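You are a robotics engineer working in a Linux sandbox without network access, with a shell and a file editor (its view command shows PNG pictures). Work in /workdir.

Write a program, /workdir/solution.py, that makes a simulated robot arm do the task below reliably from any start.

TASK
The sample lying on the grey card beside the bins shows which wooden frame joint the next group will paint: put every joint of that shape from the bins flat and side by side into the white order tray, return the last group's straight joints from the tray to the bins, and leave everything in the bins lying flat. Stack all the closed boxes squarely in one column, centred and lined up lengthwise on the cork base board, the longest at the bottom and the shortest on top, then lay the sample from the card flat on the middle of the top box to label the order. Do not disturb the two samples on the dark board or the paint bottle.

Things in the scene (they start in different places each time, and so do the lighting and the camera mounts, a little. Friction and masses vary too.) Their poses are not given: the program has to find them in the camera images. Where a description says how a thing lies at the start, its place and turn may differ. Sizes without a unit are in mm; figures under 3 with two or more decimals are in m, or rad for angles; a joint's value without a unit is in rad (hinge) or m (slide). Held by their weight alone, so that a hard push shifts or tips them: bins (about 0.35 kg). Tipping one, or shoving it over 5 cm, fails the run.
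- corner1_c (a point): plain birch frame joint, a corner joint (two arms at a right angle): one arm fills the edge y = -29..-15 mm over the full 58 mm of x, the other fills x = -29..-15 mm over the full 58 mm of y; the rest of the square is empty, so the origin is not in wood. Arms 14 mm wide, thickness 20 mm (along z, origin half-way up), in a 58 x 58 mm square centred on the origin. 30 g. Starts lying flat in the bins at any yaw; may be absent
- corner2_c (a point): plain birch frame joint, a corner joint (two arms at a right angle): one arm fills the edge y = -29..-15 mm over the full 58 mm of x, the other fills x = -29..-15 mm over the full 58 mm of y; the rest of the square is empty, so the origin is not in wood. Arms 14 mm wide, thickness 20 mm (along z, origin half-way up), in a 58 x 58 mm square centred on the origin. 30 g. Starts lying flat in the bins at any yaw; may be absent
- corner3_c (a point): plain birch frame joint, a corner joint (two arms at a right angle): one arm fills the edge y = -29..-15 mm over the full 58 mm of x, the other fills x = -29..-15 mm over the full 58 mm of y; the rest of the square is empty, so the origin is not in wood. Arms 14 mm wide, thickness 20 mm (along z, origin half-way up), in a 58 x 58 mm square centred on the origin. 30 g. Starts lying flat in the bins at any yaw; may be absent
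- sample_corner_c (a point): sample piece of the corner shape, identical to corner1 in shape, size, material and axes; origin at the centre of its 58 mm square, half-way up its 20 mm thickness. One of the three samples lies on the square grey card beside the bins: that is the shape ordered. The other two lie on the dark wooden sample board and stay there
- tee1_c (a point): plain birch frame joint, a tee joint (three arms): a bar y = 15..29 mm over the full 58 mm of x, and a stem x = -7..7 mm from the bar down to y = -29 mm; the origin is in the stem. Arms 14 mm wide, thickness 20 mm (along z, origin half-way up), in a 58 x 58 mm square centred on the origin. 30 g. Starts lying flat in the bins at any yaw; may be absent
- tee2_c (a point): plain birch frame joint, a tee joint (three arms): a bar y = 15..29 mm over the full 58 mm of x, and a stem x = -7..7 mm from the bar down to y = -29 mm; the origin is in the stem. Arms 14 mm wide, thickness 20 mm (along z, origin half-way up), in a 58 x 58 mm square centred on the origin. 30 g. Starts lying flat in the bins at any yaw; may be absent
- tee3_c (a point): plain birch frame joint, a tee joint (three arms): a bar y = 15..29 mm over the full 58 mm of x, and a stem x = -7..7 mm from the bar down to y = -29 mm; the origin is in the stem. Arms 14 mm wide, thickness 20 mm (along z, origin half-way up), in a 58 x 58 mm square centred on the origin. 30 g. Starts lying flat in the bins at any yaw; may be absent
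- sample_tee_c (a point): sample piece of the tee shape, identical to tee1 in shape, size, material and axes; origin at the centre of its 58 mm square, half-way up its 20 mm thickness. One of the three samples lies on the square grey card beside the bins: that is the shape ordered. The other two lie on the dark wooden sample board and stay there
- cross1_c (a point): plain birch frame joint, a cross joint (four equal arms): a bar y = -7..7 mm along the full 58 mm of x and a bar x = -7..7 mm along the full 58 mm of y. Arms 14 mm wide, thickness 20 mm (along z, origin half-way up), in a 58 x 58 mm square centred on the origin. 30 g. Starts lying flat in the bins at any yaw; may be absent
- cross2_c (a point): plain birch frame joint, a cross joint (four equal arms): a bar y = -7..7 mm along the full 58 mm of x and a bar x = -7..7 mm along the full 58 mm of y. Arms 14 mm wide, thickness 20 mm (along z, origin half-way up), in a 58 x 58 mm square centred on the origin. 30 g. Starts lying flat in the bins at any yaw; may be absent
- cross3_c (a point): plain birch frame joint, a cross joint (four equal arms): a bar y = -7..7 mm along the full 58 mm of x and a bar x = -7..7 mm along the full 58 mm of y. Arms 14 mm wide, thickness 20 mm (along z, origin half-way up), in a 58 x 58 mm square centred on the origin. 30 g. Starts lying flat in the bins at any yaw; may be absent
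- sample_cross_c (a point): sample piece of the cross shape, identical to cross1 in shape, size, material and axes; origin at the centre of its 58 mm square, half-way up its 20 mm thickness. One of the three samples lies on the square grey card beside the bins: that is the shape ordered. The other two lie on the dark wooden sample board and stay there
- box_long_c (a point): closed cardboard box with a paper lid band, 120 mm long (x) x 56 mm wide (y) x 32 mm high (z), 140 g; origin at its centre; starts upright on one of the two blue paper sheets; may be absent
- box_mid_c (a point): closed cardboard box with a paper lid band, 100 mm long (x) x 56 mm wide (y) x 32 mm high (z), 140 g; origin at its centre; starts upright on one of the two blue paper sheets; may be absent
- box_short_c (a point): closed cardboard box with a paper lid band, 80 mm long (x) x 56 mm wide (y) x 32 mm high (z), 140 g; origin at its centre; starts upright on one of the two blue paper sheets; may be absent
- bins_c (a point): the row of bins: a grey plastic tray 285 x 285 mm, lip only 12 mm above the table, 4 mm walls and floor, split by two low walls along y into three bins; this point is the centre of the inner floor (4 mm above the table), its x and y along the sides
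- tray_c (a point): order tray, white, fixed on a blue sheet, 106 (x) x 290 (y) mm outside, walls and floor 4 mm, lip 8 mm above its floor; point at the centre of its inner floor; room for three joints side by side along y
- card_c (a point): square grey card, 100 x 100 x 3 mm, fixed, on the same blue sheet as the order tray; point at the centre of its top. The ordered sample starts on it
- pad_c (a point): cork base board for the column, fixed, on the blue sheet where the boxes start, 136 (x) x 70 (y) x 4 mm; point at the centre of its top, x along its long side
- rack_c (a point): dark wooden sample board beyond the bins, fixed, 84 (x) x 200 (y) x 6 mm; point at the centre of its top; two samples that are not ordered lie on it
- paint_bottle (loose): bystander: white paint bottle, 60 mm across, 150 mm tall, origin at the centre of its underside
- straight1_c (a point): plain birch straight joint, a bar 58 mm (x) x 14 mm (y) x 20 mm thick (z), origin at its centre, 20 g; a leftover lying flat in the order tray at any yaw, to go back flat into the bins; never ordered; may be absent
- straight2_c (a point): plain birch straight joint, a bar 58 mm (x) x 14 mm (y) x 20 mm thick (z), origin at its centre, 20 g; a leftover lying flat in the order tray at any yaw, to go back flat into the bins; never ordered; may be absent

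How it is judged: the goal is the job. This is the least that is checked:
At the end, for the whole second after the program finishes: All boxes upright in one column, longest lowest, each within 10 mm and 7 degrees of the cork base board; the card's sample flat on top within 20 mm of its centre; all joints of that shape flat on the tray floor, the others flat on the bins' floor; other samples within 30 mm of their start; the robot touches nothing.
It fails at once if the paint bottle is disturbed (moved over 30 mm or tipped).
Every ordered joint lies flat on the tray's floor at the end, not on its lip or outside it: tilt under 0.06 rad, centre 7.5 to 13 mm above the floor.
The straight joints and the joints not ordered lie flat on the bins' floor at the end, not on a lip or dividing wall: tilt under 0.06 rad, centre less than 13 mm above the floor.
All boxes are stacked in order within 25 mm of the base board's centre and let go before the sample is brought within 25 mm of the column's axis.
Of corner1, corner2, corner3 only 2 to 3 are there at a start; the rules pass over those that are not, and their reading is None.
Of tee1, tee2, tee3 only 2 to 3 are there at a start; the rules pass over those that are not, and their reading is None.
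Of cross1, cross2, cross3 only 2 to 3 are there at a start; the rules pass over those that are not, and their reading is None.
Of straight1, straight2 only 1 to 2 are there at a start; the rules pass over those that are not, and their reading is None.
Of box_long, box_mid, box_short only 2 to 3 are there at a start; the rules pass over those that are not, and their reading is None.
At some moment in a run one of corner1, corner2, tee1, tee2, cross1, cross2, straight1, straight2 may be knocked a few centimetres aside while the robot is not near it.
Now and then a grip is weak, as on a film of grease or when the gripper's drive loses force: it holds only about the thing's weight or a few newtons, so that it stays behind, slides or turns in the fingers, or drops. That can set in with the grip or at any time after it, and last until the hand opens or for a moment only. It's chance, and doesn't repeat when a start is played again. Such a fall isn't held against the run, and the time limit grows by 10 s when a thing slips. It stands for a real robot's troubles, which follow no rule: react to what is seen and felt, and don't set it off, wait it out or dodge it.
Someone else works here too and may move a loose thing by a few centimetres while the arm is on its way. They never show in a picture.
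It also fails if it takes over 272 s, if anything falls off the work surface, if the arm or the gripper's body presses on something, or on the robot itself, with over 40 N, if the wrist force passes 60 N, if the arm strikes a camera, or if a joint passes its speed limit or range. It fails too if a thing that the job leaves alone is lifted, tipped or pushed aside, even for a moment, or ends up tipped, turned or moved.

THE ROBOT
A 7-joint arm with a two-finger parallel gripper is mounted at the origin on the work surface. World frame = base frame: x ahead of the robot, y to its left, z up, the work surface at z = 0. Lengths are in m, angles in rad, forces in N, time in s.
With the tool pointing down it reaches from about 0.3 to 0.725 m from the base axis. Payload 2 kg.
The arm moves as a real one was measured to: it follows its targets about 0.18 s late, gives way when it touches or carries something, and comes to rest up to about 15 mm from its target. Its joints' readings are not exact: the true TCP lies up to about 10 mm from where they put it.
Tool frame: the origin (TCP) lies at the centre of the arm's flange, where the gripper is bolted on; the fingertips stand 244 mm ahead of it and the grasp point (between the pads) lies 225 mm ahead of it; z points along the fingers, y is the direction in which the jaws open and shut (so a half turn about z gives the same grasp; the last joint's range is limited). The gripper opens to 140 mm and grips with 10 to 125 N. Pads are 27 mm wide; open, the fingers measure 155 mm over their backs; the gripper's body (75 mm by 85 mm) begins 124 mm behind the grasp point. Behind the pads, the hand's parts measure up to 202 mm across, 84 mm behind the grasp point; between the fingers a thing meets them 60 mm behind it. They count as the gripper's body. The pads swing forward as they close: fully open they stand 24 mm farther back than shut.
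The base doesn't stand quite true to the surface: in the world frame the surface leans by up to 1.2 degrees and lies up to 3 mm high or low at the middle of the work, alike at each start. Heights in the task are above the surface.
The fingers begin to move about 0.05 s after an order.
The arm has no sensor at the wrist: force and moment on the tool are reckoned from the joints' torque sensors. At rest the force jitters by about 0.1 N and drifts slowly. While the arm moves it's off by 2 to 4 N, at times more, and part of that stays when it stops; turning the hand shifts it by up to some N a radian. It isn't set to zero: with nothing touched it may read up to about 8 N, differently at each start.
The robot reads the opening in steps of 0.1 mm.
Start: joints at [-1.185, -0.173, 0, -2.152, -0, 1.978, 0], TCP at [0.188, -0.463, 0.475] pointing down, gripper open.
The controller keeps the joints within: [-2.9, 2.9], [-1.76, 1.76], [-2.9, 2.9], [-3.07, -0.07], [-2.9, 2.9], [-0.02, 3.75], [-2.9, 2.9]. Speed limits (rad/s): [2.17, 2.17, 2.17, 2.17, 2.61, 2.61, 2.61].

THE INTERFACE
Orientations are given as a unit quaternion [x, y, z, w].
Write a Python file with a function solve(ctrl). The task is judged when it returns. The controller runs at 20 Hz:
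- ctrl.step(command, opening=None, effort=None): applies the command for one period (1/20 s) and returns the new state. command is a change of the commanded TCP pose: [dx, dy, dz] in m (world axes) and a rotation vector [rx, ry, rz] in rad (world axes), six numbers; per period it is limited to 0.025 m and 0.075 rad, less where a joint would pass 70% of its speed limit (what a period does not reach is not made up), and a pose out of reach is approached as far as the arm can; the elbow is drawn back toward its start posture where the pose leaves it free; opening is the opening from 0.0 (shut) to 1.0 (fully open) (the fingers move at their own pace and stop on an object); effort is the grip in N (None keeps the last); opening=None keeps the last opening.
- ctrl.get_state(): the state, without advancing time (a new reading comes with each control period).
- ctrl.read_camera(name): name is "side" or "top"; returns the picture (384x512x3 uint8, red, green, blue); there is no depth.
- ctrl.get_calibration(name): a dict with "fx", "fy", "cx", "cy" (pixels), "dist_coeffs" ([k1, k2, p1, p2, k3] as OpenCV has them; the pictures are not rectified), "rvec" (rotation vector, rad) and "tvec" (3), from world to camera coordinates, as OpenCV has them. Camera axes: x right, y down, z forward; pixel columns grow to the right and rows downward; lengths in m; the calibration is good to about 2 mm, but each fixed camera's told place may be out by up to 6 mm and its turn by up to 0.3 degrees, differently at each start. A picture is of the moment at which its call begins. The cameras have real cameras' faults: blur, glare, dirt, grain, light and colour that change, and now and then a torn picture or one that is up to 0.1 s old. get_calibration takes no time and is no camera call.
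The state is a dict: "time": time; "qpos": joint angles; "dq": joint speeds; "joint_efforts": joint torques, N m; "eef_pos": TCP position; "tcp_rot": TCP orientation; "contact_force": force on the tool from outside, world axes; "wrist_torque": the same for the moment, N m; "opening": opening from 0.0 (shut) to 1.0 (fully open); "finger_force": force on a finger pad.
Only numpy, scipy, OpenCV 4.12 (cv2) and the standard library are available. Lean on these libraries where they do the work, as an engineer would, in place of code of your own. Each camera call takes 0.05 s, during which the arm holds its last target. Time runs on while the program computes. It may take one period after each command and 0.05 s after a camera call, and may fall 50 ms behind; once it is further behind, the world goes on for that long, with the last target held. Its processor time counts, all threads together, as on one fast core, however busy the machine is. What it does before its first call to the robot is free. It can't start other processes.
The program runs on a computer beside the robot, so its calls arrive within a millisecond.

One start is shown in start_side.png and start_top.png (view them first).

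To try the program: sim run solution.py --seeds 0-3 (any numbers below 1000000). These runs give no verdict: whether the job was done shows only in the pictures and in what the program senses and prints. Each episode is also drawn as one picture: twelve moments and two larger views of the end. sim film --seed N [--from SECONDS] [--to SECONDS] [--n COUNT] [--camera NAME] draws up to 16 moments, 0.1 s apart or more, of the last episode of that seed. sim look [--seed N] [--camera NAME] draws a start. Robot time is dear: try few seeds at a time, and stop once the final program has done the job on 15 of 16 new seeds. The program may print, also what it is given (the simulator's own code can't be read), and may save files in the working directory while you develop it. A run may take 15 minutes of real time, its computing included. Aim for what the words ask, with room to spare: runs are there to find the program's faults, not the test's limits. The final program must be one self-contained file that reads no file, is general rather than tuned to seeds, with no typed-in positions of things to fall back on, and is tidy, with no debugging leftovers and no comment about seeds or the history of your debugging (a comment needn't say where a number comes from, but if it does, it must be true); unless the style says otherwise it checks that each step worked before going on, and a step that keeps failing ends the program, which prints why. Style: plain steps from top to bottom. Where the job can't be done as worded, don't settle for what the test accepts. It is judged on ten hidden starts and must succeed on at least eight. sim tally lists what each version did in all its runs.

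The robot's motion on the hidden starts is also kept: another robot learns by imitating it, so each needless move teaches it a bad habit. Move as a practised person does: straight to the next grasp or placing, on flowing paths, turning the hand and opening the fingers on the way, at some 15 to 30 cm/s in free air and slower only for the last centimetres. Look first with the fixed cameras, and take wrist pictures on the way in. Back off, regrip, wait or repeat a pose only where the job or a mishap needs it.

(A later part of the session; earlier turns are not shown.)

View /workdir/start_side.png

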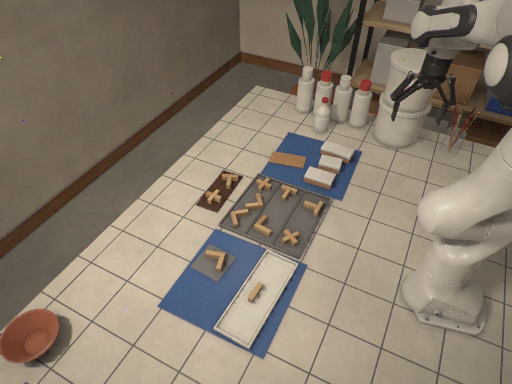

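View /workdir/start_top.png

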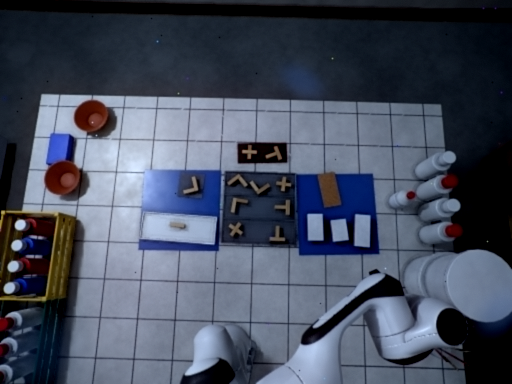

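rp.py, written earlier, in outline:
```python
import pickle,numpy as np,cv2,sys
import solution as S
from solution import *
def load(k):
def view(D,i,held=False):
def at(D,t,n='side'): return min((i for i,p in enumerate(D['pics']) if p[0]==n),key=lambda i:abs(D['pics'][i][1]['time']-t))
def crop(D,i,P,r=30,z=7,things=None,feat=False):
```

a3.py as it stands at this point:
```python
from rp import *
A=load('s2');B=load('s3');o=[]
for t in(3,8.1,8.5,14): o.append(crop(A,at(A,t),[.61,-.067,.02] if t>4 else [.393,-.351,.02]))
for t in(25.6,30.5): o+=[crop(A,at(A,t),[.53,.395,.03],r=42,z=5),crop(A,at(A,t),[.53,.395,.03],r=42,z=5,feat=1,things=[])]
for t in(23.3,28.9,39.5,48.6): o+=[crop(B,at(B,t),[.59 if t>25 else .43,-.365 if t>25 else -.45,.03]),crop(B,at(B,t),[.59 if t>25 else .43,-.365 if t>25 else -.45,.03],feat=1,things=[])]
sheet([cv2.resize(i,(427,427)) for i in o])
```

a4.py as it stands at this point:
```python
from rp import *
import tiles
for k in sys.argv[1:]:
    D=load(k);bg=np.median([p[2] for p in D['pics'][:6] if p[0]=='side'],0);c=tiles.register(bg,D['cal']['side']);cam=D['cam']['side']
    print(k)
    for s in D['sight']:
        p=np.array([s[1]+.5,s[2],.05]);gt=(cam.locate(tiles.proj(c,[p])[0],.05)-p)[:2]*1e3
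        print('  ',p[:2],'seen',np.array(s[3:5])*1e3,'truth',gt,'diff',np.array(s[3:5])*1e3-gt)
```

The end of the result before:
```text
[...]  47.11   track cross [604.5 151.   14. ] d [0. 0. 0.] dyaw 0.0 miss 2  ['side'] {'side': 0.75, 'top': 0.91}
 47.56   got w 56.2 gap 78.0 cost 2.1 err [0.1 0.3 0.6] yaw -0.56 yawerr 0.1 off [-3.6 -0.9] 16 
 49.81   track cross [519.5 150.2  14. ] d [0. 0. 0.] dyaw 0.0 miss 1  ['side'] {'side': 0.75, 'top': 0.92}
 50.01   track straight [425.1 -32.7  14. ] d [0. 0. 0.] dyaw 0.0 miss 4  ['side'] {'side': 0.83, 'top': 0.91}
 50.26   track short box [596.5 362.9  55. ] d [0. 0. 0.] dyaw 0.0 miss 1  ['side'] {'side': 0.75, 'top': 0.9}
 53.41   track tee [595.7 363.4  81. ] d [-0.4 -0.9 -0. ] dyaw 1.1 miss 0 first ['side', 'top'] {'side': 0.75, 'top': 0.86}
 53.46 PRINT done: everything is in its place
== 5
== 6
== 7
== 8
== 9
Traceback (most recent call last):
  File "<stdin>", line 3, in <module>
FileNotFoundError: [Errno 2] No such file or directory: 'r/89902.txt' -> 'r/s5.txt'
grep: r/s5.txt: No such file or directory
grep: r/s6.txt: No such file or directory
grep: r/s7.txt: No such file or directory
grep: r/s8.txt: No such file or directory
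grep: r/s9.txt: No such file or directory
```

```bash
cd /workdir; export OPENBLAS_NUM_THREADS=1; ls -la r; ulimit -f; cat > ren.py <<'P'
import re,os
for b in re.split(r'(?m)^seed ',open('last.txt').read()):
    m=re.match(r'(\d+): .*?key (\d+)',b,re.S)
    for e in('pkl','txt'):
        if m and os.path.exists(f'r/{m[2]}.{e}'): os.replace(f'r/{m[2]}.{e}',f'r/s{m[1]}.{e}')
P
python3 ren.py; rm -f r/s5.pkl; cat > go.sh <<'E'
#!/bin/bash
sim run ${2:-dev.py} --seeds $1 > last.txt; cat last.txt | grep -v -e '^  printed' -e ' key ' | sed 's/(forces smoothed.*limit)//'; python3 ren.py
E
for k in 6 7 8 9; do echo "== $k"; grep -v -e "open at" r/s$k.txt | cut -c1-150; done; sim film --seed 5 --from 1 --to 60 --n 16
```

View /workdir/pics/film_50_5.png

```text
total 317476
drwxr-xr-x 2 agent agent     4096 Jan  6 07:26 .
drwxr-xr-x 6 agent agent     4096 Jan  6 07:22 ..
-rw-r--r-- 1 agent agent 36394071 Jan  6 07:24 06506.pkl
-rw-r--r-- 1 agent agent     3166 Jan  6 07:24 06506.txt
-rw-r--r-- 1 agent agent 28704557 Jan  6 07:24 39897.pkl
-rw-r--r-- 1 agent agent     2849 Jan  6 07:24 39897.txt
-rw-r--r-- 1 agent agent 28570555 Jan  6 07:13 82751.pkl
-rw-r--r-- 1 agent agent     2670 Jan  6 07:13 82751.txt
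-rw-r--r-- 1 agent agent 25633669 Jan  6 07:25 84297.pkl
-rw-r--r-- 1 agent agent     2506 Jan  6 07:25 84297.txt
-rw-r--r-- 1 agent agent 24341744 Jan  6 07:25 90102.pkl
-rw-r--r-- 1 agent agent     2165 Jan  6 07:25 90102.txt
-rw-r--r-- 1 agent agent 26101410 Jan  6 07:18 s2.pkl
-rw-r--r-- 1 agent agent     2080 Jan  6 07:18 s2.txt
-rw-r--r-- 1 agent agent 44726433 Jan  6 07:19 s3.pkl
-rw-r--r-- 1 agent agent     3239 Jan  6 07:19 s3.txt
-rw-r--r-- 1 agent agent 43447590 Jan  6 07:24 s4.pkl
-rw-r--r-- 1 agent agent     8483 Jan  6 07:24 s4.txt
-rw-r--r-- 1 agent agent 67108864 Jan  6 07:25 s5.pkl
unlimited
== 6
  1.18 PRINT ordered: cross
  1.18 pick straight [ 416.4 -301.1   17. ] tilt 0.00
  4.08   got w 12.4 gap 34.0 cost 1.9 err [-1.1  1.1 -1.1] yaw 0.20 yawerr 0.2 off [-0.1 -0.5] 2 
  6.58 pick cross [ 509.8 -143.1   14. ] tilt 0.00
  7.47   track straight [ 421.7 -147.6   14. ] d [ 2.4 -0.8  0. ] dyaw -2.2 miss 0 first ['side'] {'side': 0.96, 'top': 0.9}
  8.97   got w 56.1 gap 67.0 cost 6.7 err [ 1.4 -0.2  0.6] yaw -0.77 yawerr 0.1 off [ 0.  -0.1] 4 
 11.62 pick cross [520.4  35.1  14. ] tilt 0.00
 13.03   track cross [ 422.9 -264.8   17. ] d [2.4 1.2 0. ] dyaw -0.2 miss 0 first ['side'] {'side': 0.93, 'top': 0.9}
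 14.53   got w 56.2 gap 67.0 cost 4.5 err [1.2 0.3 0.8] yaw 0.42 yawerr -0.0 off [-0.2  0.6] 6 
 18.02 pick long box [463.1 313.6  19. ] tilt 0.00
 20.43   track corner [610.9 -89.9  14. ] d [11.6 55.7 -0. ] dyaw -0.9 miss 0  ['side', 'top'] {'side': 0.81, 'top': 0.75}
 20.48   track cross [ 421.  -350.3   17. ] d [0.5 0.8 0. ] dyaw 0.8 miss 0 first ['side', 'top'] {'side': 0.9, 'top': 0.89}
 22.57   got w 54.6 gap 84.0 cost 0.4 err [ 0.4  0.2 -0.1] yaw -0.03 yawerr 0.1 off [0.3 1.4] 10 
 25.18 pick mid box [427.8 216.1  19. ] tilt 0.00
 26.88   track long box [619.2 279.6  23. ] d [-0.4  0.2  0. ] dyaw 0.1 miss 0 first ['side'] {'side': 0.89, 'top': 0.9}
 27.93   got w 54.6 gap 84.0 cost 0.7 err [1.4 0.7 0.4] yaw 0.14 yawerr -0.1 off [0.3 1. ] 12 
 28.52 PRINT the mid box slipped out of the fingers
 28.52 recover mid box [427.8 216.1  19. ] tilt 0.00 {'side': np.float64(0.8468147256814323), 'top': 0.9}
 29.65   recovered mid box [425.6 215.8  19. ] tilt 0.00 {'side': np.float64(0.858981162689628), 'top': 0.9}
 29.65 pick mid box [425.6 215.8  19. ] tilt 0.00
 31.65   got w 54.6 gap 84.0 cost 0.5 err [0.  0.9 0. ] yaw 0.14 yawerr 0.3 off [0.6 1.1] 13 
 34.25 pick short box [450.1 407.8  19. ] tilt 0.00
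 36.35   track mid box [605.9 281.7  55. ] d [-13.7   2.2  -0. ] dyaw -177.4 miss 0 first ['side', 'top'] {'side': 0.84, 'top': 0.75}
 36.75 pick mid box [605.9 281.7  55. ] tilt 0.00
 38.50   track mid box [619.3 278.8  55. ] d [13.4 -2.9  0. ] dyaw -2.5 miss 0  ['side'] {'side': 0.94, 'top': 0.75}
 38.70 pick short box [450.1 407.8  19. ] tilt 0.00
 41.50   got w 54.6 gap 84.0 cost 0.5 err [0.5 0.5 0.9] yaw -0.03 yawerr 0.1 off [0.8 1.5] 13 
 44.20 pick cross [ 575.4 -389.8   16. ] tilt 0.00
 45.00   track short box [620.  278.3  87. ] d [ 0.4 -1.1  0. ] dyaw 0.2 miss 0 first ['side'] {'side': 0.92, 'top': 0.9}
 48.70   got w 56.1 gap 78.0 cost 0.4 err [-0.2  0.3  1.2] yaw -0.06 yawerr 0.0 off [0.5 0.1] 17 
 54.40   track cross [617.3 281.1 113. ] d [-2.3  1.6  0. ] dyaw 0.9 miss 0 first ['side', 'top'] {'side': 0.89, 'top': 0.9}
 54.45 PRINT done: everything is in its place
== 7
  1.17 PRINT ordered: cross
  1.17 pick cross [ 521.3 -167.7   14. ] tilt 0.00
  4.47   got w 56.2 gap 72.0 cost 4.6 err [ 1.3  0.4 -0.2] yaw -0.57 yawerr 0.2 off [-0.6 -1.6] 3 
  8.02 pick straight [434.3 155.7  17. ] tilt 0.00
  9.22   track cross [429.6 240.1  17. ] d [0.3 1.  0. ] dyaw -1.1 miss 0 first ['side'] {'side': 0.89, 'top': 0.9}
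 10.87   got w 12.3 gap 34.0 cost 2.4 err [ 0.8  0.3 -0.2] yaw 1.08 yawerr -0.2 off [-2.1 -1.3] 5 
 13.87 pick cross [612.4 -80.6  14. ] tilt 0.00
 15.27   track straight [429.9 -50.2  14. ] d [-0.2  1.3  0. ] dyaw 1.0 miss 0 first ['side'] {'side': 0.95, 'top': 0.89}
 16.12   got w 12.0 gap 23.0 cost 20.6 err [-0.1 -0.4  0.3] yaw -0.56 yawerr 0.0 off [-1.2 -1.6] 6 
 19.17 pick straight [412.5 326.8  17. ] tilt 0.00
 21.02   track cross [431.9 155.   17. ] d [2.6 0.9 0. ] dyaw -3.7 miss 0 first ['side', 'top'] {'side': 0.9, 'top': 0.91}
 21.82   got w 12.3 gap 28.0 cost 3.5 err [0.5 0.3 0.6] yaw -1.03 yawerr 0.0 off [-2.4 -0.6] 7 
 25.47 pick cross [611.9   9.2  14. ] tilt 0.00
 26.52   track straight [616.8 -54.4  14. ] d [0.7 1.8 0. ] dyaw 0.4 miss 0 first ['side'] {'side': 0.97, 'top': 0.9}
 27.37   got w 56.1 gap 67.0 cost 5.8 err [ 0.5 -0.1  1.3] yaw -0.23 yawerr 0.3 off [-1.4 -1.2] 7 
 30.72 pick mid box [ 427.5 -281.6   19. ] tilt 0.00
 31.52   track cross [430.4 325.2  17. ] d [1.1 1.1 0. ] dyaw 2.2 miss 0 first ['side'] {'side': 0.89, 'top': 0.9}
 33.32   track tee [520.5   3.3  14. ] d [-5.1 -5.4  0. ] dyaw -1.5 miss 0  ['side'] {'side': 0.94, 'top': 0.93}
 35.02   got w 54.6 gap 84.0 cost 0.4 err [ 0.4 -0.3  0.7] yaw -0.07 yawerr -0.1 off [-0.4 -1.1] 10 
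 37.77 pick short box [ 430.2 -372.4   19. ] tilt 0.00
 38.67   track mid box [ 604.4 -376.6   23. ] d [1.4 3.6 0. ] dyaw 0.5 miss 0 first ['side'] {'side': 0.91, 'top': 0.9}
 40.37   got w 54.6 gap 84.0 cost 0.4 err [ 1.1 -1.4  1. ] yaw -0.08 yawerr -0.3 off [ 0.1 -1. ] 12 
 42.87 pick cross [573.6 257.4  16. ] tilt 0.00
 43.67   track short box [ 606.1 -376.1   55. ] d [3.  4.1 0. ] dyaw 1.6 miss 0 first ['side'] {'side': 0.87, 'top': 0.9}
 47.22   got w 56.1 gap 78.0 cost 1.4 err [ 0.6 -0.8  1.1] yaw 0.64 yawerr 0.0 off [-2.5 -0.2] 14 
 52.77   track cross [ 602.3 -376.7   81. ] d [-0.8  3.5  0. ] dyaw 1.1 miss 0 first ['side', 'top'] {'side': 0.85, 'top': 0.9}
 53.07 PRINT done: everything is in its place
== 8
  1.17 PRINT ordered: tee
  1.17 pick straight [ 412.3 -162.8   17. ] tilt 0.00
  4.27   got w 12.4 gap 34.0 cost 3.3 err [ 0.2 -0.3 -0.9] yaw -2.14 yawerr -0.0 off [-1.8 -3.7] 3 
  7.02 pick tee [608.7  62.   14. ] tilt 0.00
  7.77   track straight [427.7  45.4  14. ] d [ 0.6 -0.8  0. ] dyaw 2.0 miss 0 first ['side'] {'side': 0.96, 'top': 0.9}
 10.37   got w 56.1 gap 78.0 cost 2.8 err [1.  0.4 0.8] yaw -0.01 yawerr -0.1 off [-1.4 -5. ] 5 
 13.47 pick tee [606.5 -25.2  14. ] tilt 0.00
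 14.47   track tee [ 407.5 -157.2   17. ] d [1.2 1.1 0. ] dyaw -0.7 miss 0 first ['side'] {'side': 0.92, 'top': 0.9}
 16.02   got w 56.2 gap 67.0 cost 4.5 err [0.7 0.2 0.8] yaw -0.38 yawerr 0.1 off [-1.4 -5. ] 7 
 19.07 pick long box [521.9 440.8  19. ] tilt 0.00
 19.87   track cross [616.  165.5  14. ] d [ 5.7 16.   0. ] dyaw 7.1 miss 0  ['side'] {'side': 0.95, 'top': 0.89}
 22.12   track tee [ 412.7 -243.    17. ] d [1.2 0.2 0. ] dyaw 0.5 miss 0 first ['side', 'top'] {'side': 0.9, 'top': 0.89}
 23.72   got w 54.6 gap 84.0 cost 0.4 err [ 0.1  0.3 -0. ] yaw -0.04 yawerr 0.0 off [ 0.2 -5. ] 10 
 26.07 pick mid box [409.5 279.4  19. ] tilt 0.00
 27.67   track long box [577.3 347.   23. ] d [0.4 0.2 0. ] dyaw 0.1 miss 0 first ['side'] {'side': 0.91, 'top': 0.9}
 28.72   got w 54.6 gap 84.0 cost 0.6 err [1.6 0.9 0.6] yaw -0.14 yawerr 0.0 off [-0.  -4.8] 11 
 31.27 pick tee [ 578.1 -195.    16. ] tilt 0.00
 32.07   track mid box [578.1 346.3  55. ] d [ 1.2 -0.6  0. ] dyaw 0.6 miss 0 first ['side'] {'side': 0.94, 'top': 0.9}
 35.22   got w 56.2 gap 78.0 cost 1.3 err [0.3 0.3 1.8] yaw 0.55 yawerr -0.1 off [-1.6 -5.3] 13 
 40.37   track tee [572.9 350.5  81. ] d [-4.   3.7  0. ] dyaw 1.4 miss 0 first ['side', 'top'] {'side': 0.93, 'top': 0.9}
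 40.67 PRINT done: everything is in its place
== 9
  1.23 PRINT ordered: tee
  1.23 pick straight [ 418.9 -406.8   17. ] tilt 0.00
  3.88   got w 12.3 gap 34.0 cost 1.9 err [ 1.1  0.4 -0.7] yaw -1.86 yawerr 0.2 off [3.2 5.6] 2 
  7.08 pick tee [4.382e+02 4.000e-01 1.400e+01] tilt 0.00
  7.93   track straight [526.5 -96.7  14. ] d [ 0.1 -0.7  0. ] dyaw 1.0 miss 0 first ['side'] {'side': 0.98, 'top': 0.9}
  9.53   got w 12.4 gap 34.0 cost 4.4 err [ 0.3 -0.2 -0.3] yaw -0.89 yawerr -0.0 off [2.4 3.5] 4 
 12.68 pick straight [ 429.  -236.8   17. ] tilt 0.00
 13.48   track tee [ 422.3 -313.4   17. ] d [1.6 1.8 0. ] dyaw 0.7 miss 0 first ['side'] {'side': 0.95, 'top': 0.83}
 16.23   got w 12.3 gap 34.0 cost 3.3 err [-0.  -0.2  0. ] yaw -1.86 yawerr 0.6 off [3.  4.3] 5 
 19.08 pick tee [519.1  94.1  14. ] tilt 0.00
 20.58   track straight [434.5   0.6  14. ] d [0.5 0.1 0. ] dyaw 0.7 miss 0 first ['side'] {'side': 0.97, 'top': 0.9}
 21.53   got w 12.3 gap 34.0 cost 4.6 err [0.6 0.5 0.3] yaw -0.87 yawerr 0.2 off [2.3 2.6] 7 
 24.78 pick long box [440.6 228.7  19. ] tilt 0.00
 26.88   track tee [ 428.  -229.1   17. ] d [2.9 1.2 0. ] dyaw 1.2 miss 0 first ['side', 'top'] {'side': 0.9, 'top': 0.89}
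 28.48   got w 54.6 gap 84.0 cost 0.5 err [0.6 1.1 0.3] yaw -0.19 yawerr 0.2 off [1.9 2.3] 8 
 31.13 pick mid box [422.1 391.3  19. ] tilt 0.00
 32.73   track long box [589.3 342.7  23. ] d [-3.6  3.   0. ] dyaw 0.3 miss 0 first ['side'] {'side': 0.96, 'top': 0.9}
 33.78   got w 54.6 gap 84.0 cost 0.7 err [1.  0.1 0.9] yaw 0.14 yawerr 0.0 off [2.4 1.4] 10 
 36.33 pick tee [ 580.8 -343.9   16. ] tilt 0.00
 37.13   track mid box [592.4 338.2  55. ] d [-0.5 -1.5  0. ] dyaw 0.4 miss 0 first ['side'] {'side': 0.94, 'top': 0.87}
 39.98   track straight [397.9  31.   14. ] d [-36.6  30.4   0. ] dyaw 0.8 miss 0  ['side'] {'side': 0.97, 'top': 0.9}
 40.88   got w 56.1 gap 78.0 cost 1.7 err [-0.4  0.6  1.1] yaw -0.42 yawerr 0.1 off [2.4 5.8] 14 
 46.63   track tee [593.  341.1  81. ] d [0.1 1.4 0. ] dyaw 1.7 miss 0 first ['side', 'top'] {'side': 0.91, 'top': 0.85}
 46.68 PRINT done: everything is in its place
picture: /workdir/pics/part_1_5.png
```

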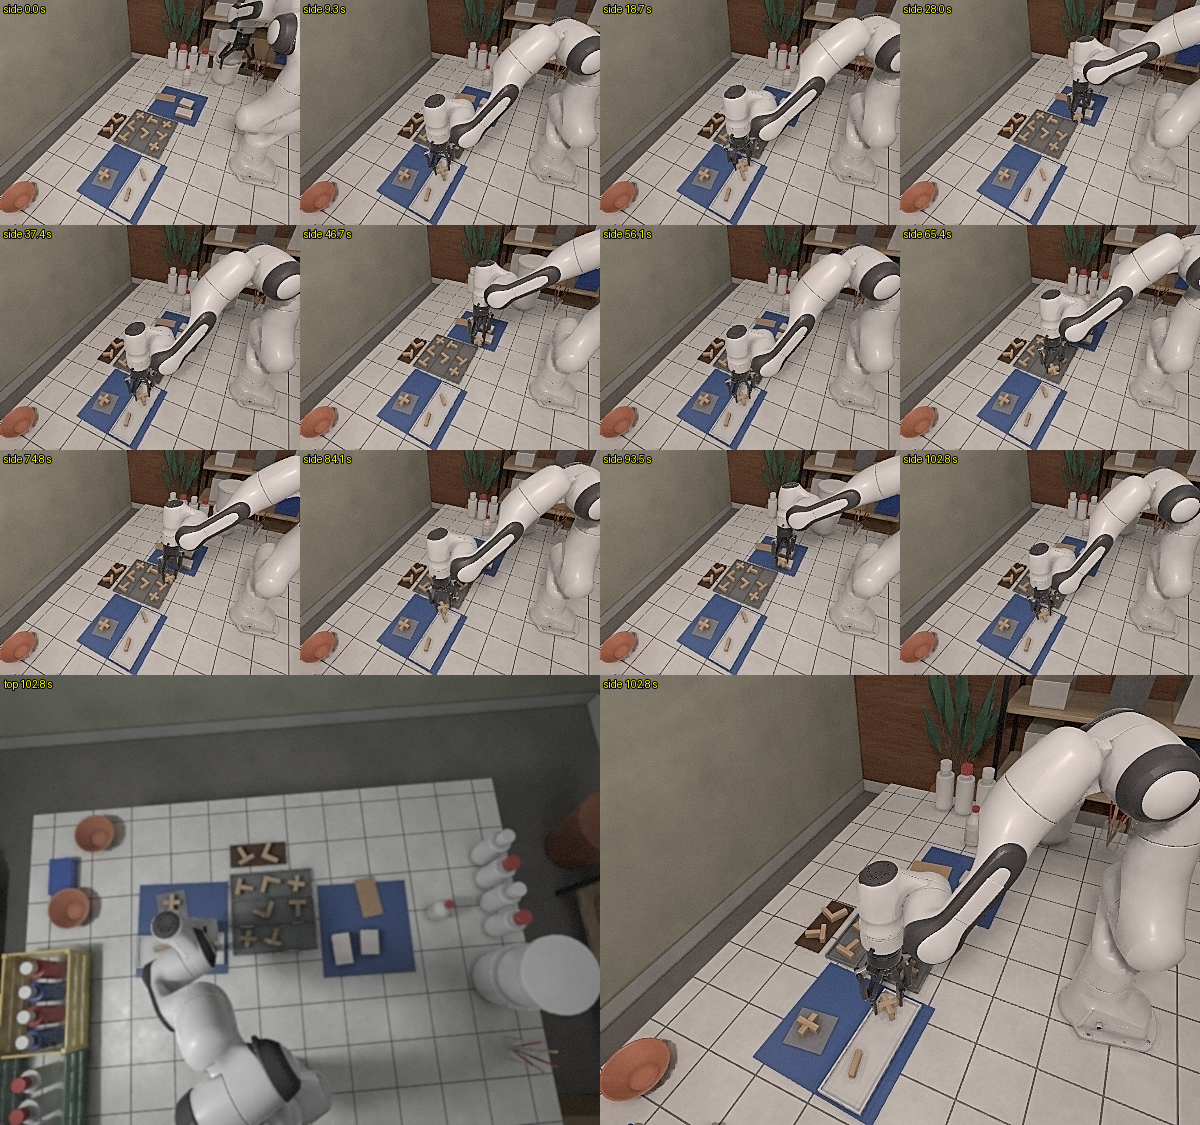

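```bash
cd /workdir; sim film --seed 5 --from 3 --to 14 --n 16 --camera side
```

View /workdir/pics/part_2_5.png

```text
picture: /workdir/pics/part_2_5.png
```

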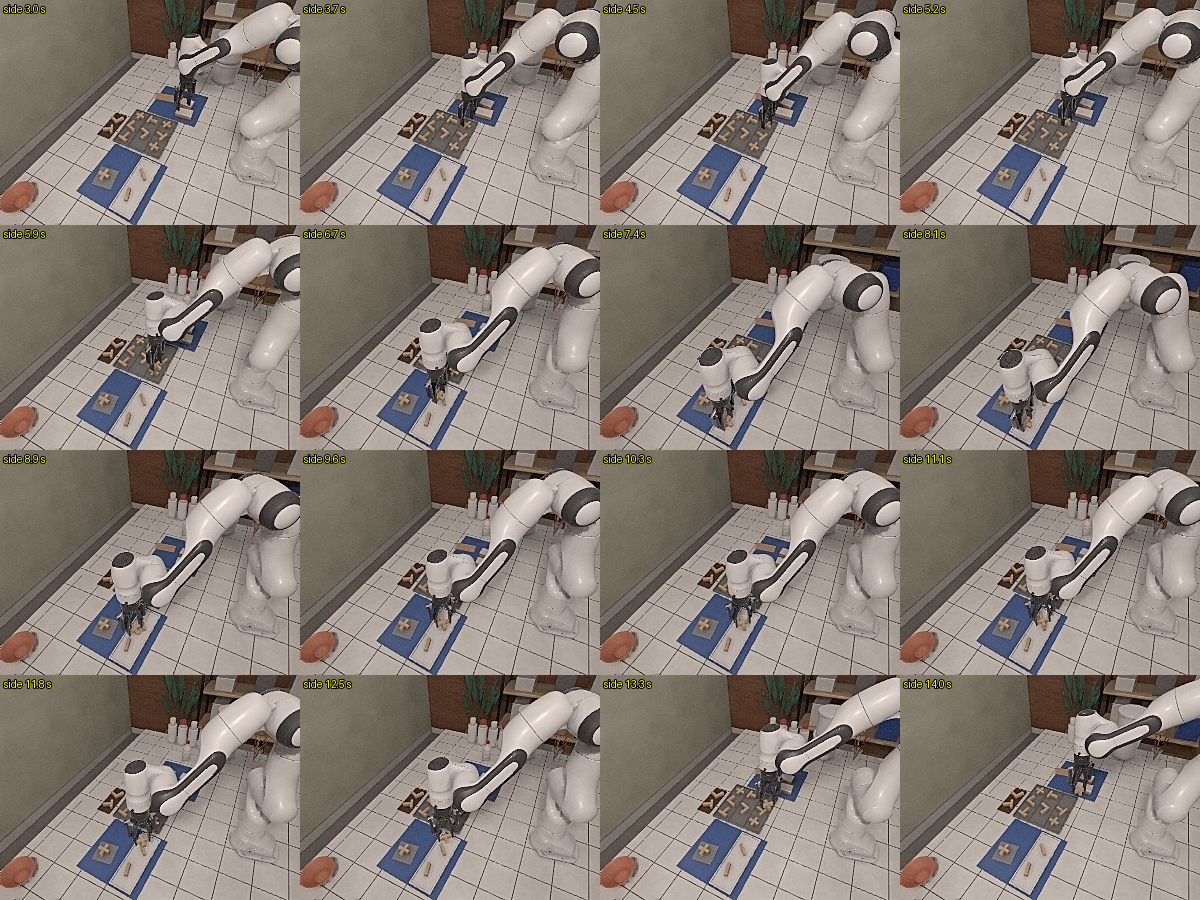

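```bash
cd /workdir; export OPENBLAS_NUM_THREADS=1; cat > a3.py <<'E'
from rp import *
A=load('s4');B=load('s6');C=load('s7');o=[]
for t in(7.6,20.3): o+=[crop(A,at(A,t),[.52,.03,.02],r=60,z=4),crop(A,at(A,t),[.52,.03,.02],r=60,z=4,feat=1,things=[])]
for n in('side','top'): o+=[crop(B,at(B,36.1,n),[.62,.28,.05],r=40,z=5),crop(B,at(B,36.1,n),[.62,.28,.05],r=40,z=5,feat=1,things=[])]
o+=[crop(C,at(C,15.3),[.61,-.08,.02]),crop(C,at(C,9.2,'top'),[.58,-.08,.02]),crop(C,at(C,38.5),[.6,-.376,.02]),crop(C,at(C,44),[.6,-.376,.04])]
sheet([cv2.resize(i,(480,480)) for i in o])
E
python3 a3.py; python3 a4.py s7 s9 | cut -c1-100
```

View /workdir/o.png

```text
s7
   [ 0.2412 -0.4211] seen [-0.6847 -2.8724] truth [-0.676  -0.9956] diff [-0.0087 -1.8768]
   [ 0.4033 -0.2682] seen [ 0.087  -1.8867] truth [-0.9866 -0.4614] diff [ 1.0737 -1.4254]
   [ 0.5097 -0.1734] seen [-1.1667 -1.1981] truth [-1.1754 -0.1168] diff [ 0.0088 -1.0812]
   [0.4329 0.201 ] seen [-2.4824 -2.0909] truth [-2.2848  0.0073] diff [-0.1976 -2.0981]
   [0.4368 0.1561] seen [-3.4232 -0.3581] truth [-2.1564 -0.0128] diff [-1.2669 -0.3453]
   [ 0.5681 -0.0651] seen [-0.4679 -1.9762] truth [-1.4407  0.1263] diff [ 0.9727 -2.1024]
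   [0.4099 0.3198] seen [-2.6     0.3281] truth [-2.6295  0.0184] diff [0.0295 0.3097]
   [ 0.4283 -0.1428] seen [-0.6669  0.6686] truth [-1.3208 -0.2774] diff [0.654 0.946]
   [ 0.4263 -0.1882] seen [0.4638 0.2825] truth [-1.1947 -0.3262] diff [1.6585 0.6087]
   [ 0.4254 -0.28  ] seen [0.3423 0.1926] truth [-0.9374 -0.4234] diff [1.2797 0.616 ]
   [ 0.5282 -0.3864] seen [-2.2668  4.6145] truth [-0.5526 -0.3121] diff [-1.7142  4.9266]
   [ 0.4383 -0.3777] seen [ 1.5642 -1.36  ] truth [-0.6527 -0.5037] diff [ 2.2169 -0.8564]
   [0.5778 0.0953] seen [-2.4295 -0.1118] truth [-1.8951  0.2886] diff [-0.5344 -0.4004]
   [0.5705 0.248 ] seen [-3.1367 -0.0138] truth [-2.3393  0.3811] diff [-0.7974 -0.3949]
   [ 0.6025 -0.379 ] seen [0.256 0.733] truth [-0.5066 -0.1358] diff [0.7626 0.8688]
   [ 0.6016 -0.3787] seen [-1.0264  0.5654] truth [-0.508  -0.1374] diff [-0.5183  0.7028]
s9
   [ 0.299 -0.431] seen [3.4456 5.9231] truth [3.5876 6.2569] diff [-0.1421 -0.3338]
   [ 0.4133 -0.4036] seen [3.6442 6.5299] truth [3.1021 6.0416] diff [0.542  0.4883]
   [ 0.5216 -0.0862] seen [2.4708 3.5185] truth [2.5104 3.7906] diff [-0.0396 -0.2721]
   [ 0.4485 -0.0077] seen [2.2614 2.8719] truth [2.5897 3.2894] diff [-0.3283 -0.4175]
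   [ 0.4295 -0.2387] seen [3.7728 3.8053] truth [2.8695 4.7326] diff [ 0.9033 -0.9273]
   [0.445  0.0098] seen [ 4.7346 -0.0335] truth [2.5792 3.1939] diff [ 2.1554 -3.2274]
   [0.5092 0.0906] seen [1.763  2.9136] truth [2.4082 2.8702] diff [-0.6453  0.0434]
   [0.4384 0.2276] seen [1.3964 2.4374] truth [2.3702 2.2525] diff [-0.9738  0.1848]
   [0.4268 0.3929] seen [2.4059 0.9798] truth [2.2052 1.7886] diff [ 0.2007 -0.8088]
   [0.4219 0.3904] seen [5.582  1.6462] truth [2.2097 1.7862] diff [ 3.3723 -0.14  ]
   [ 0.5948 -0.0119] seen [2.7305 4.0945] truth [2.3449 3.4439] diff [0.3856 0.6506]
   [ 0.5925 -0.1859] seen [0.6327 5.2691] truth [2.4129 4.4608] diff [-1.7802  0.8083]
   [ 0.5909 -0.3393] seen [2.2583 7.522 ] truth [2.4744 5.5669] diff [-0.2161  1.9551]
   [ 0.5943 -0.3497] seen [1.6963 9.1744] truth [2.4686 5.6509] diff [-0.7722  3.5235]
   [0.6084 0.3376] seen [1.6197 0.9083] truth [2.2184 2.1799] diff [-0.5987 -1.2716]
```

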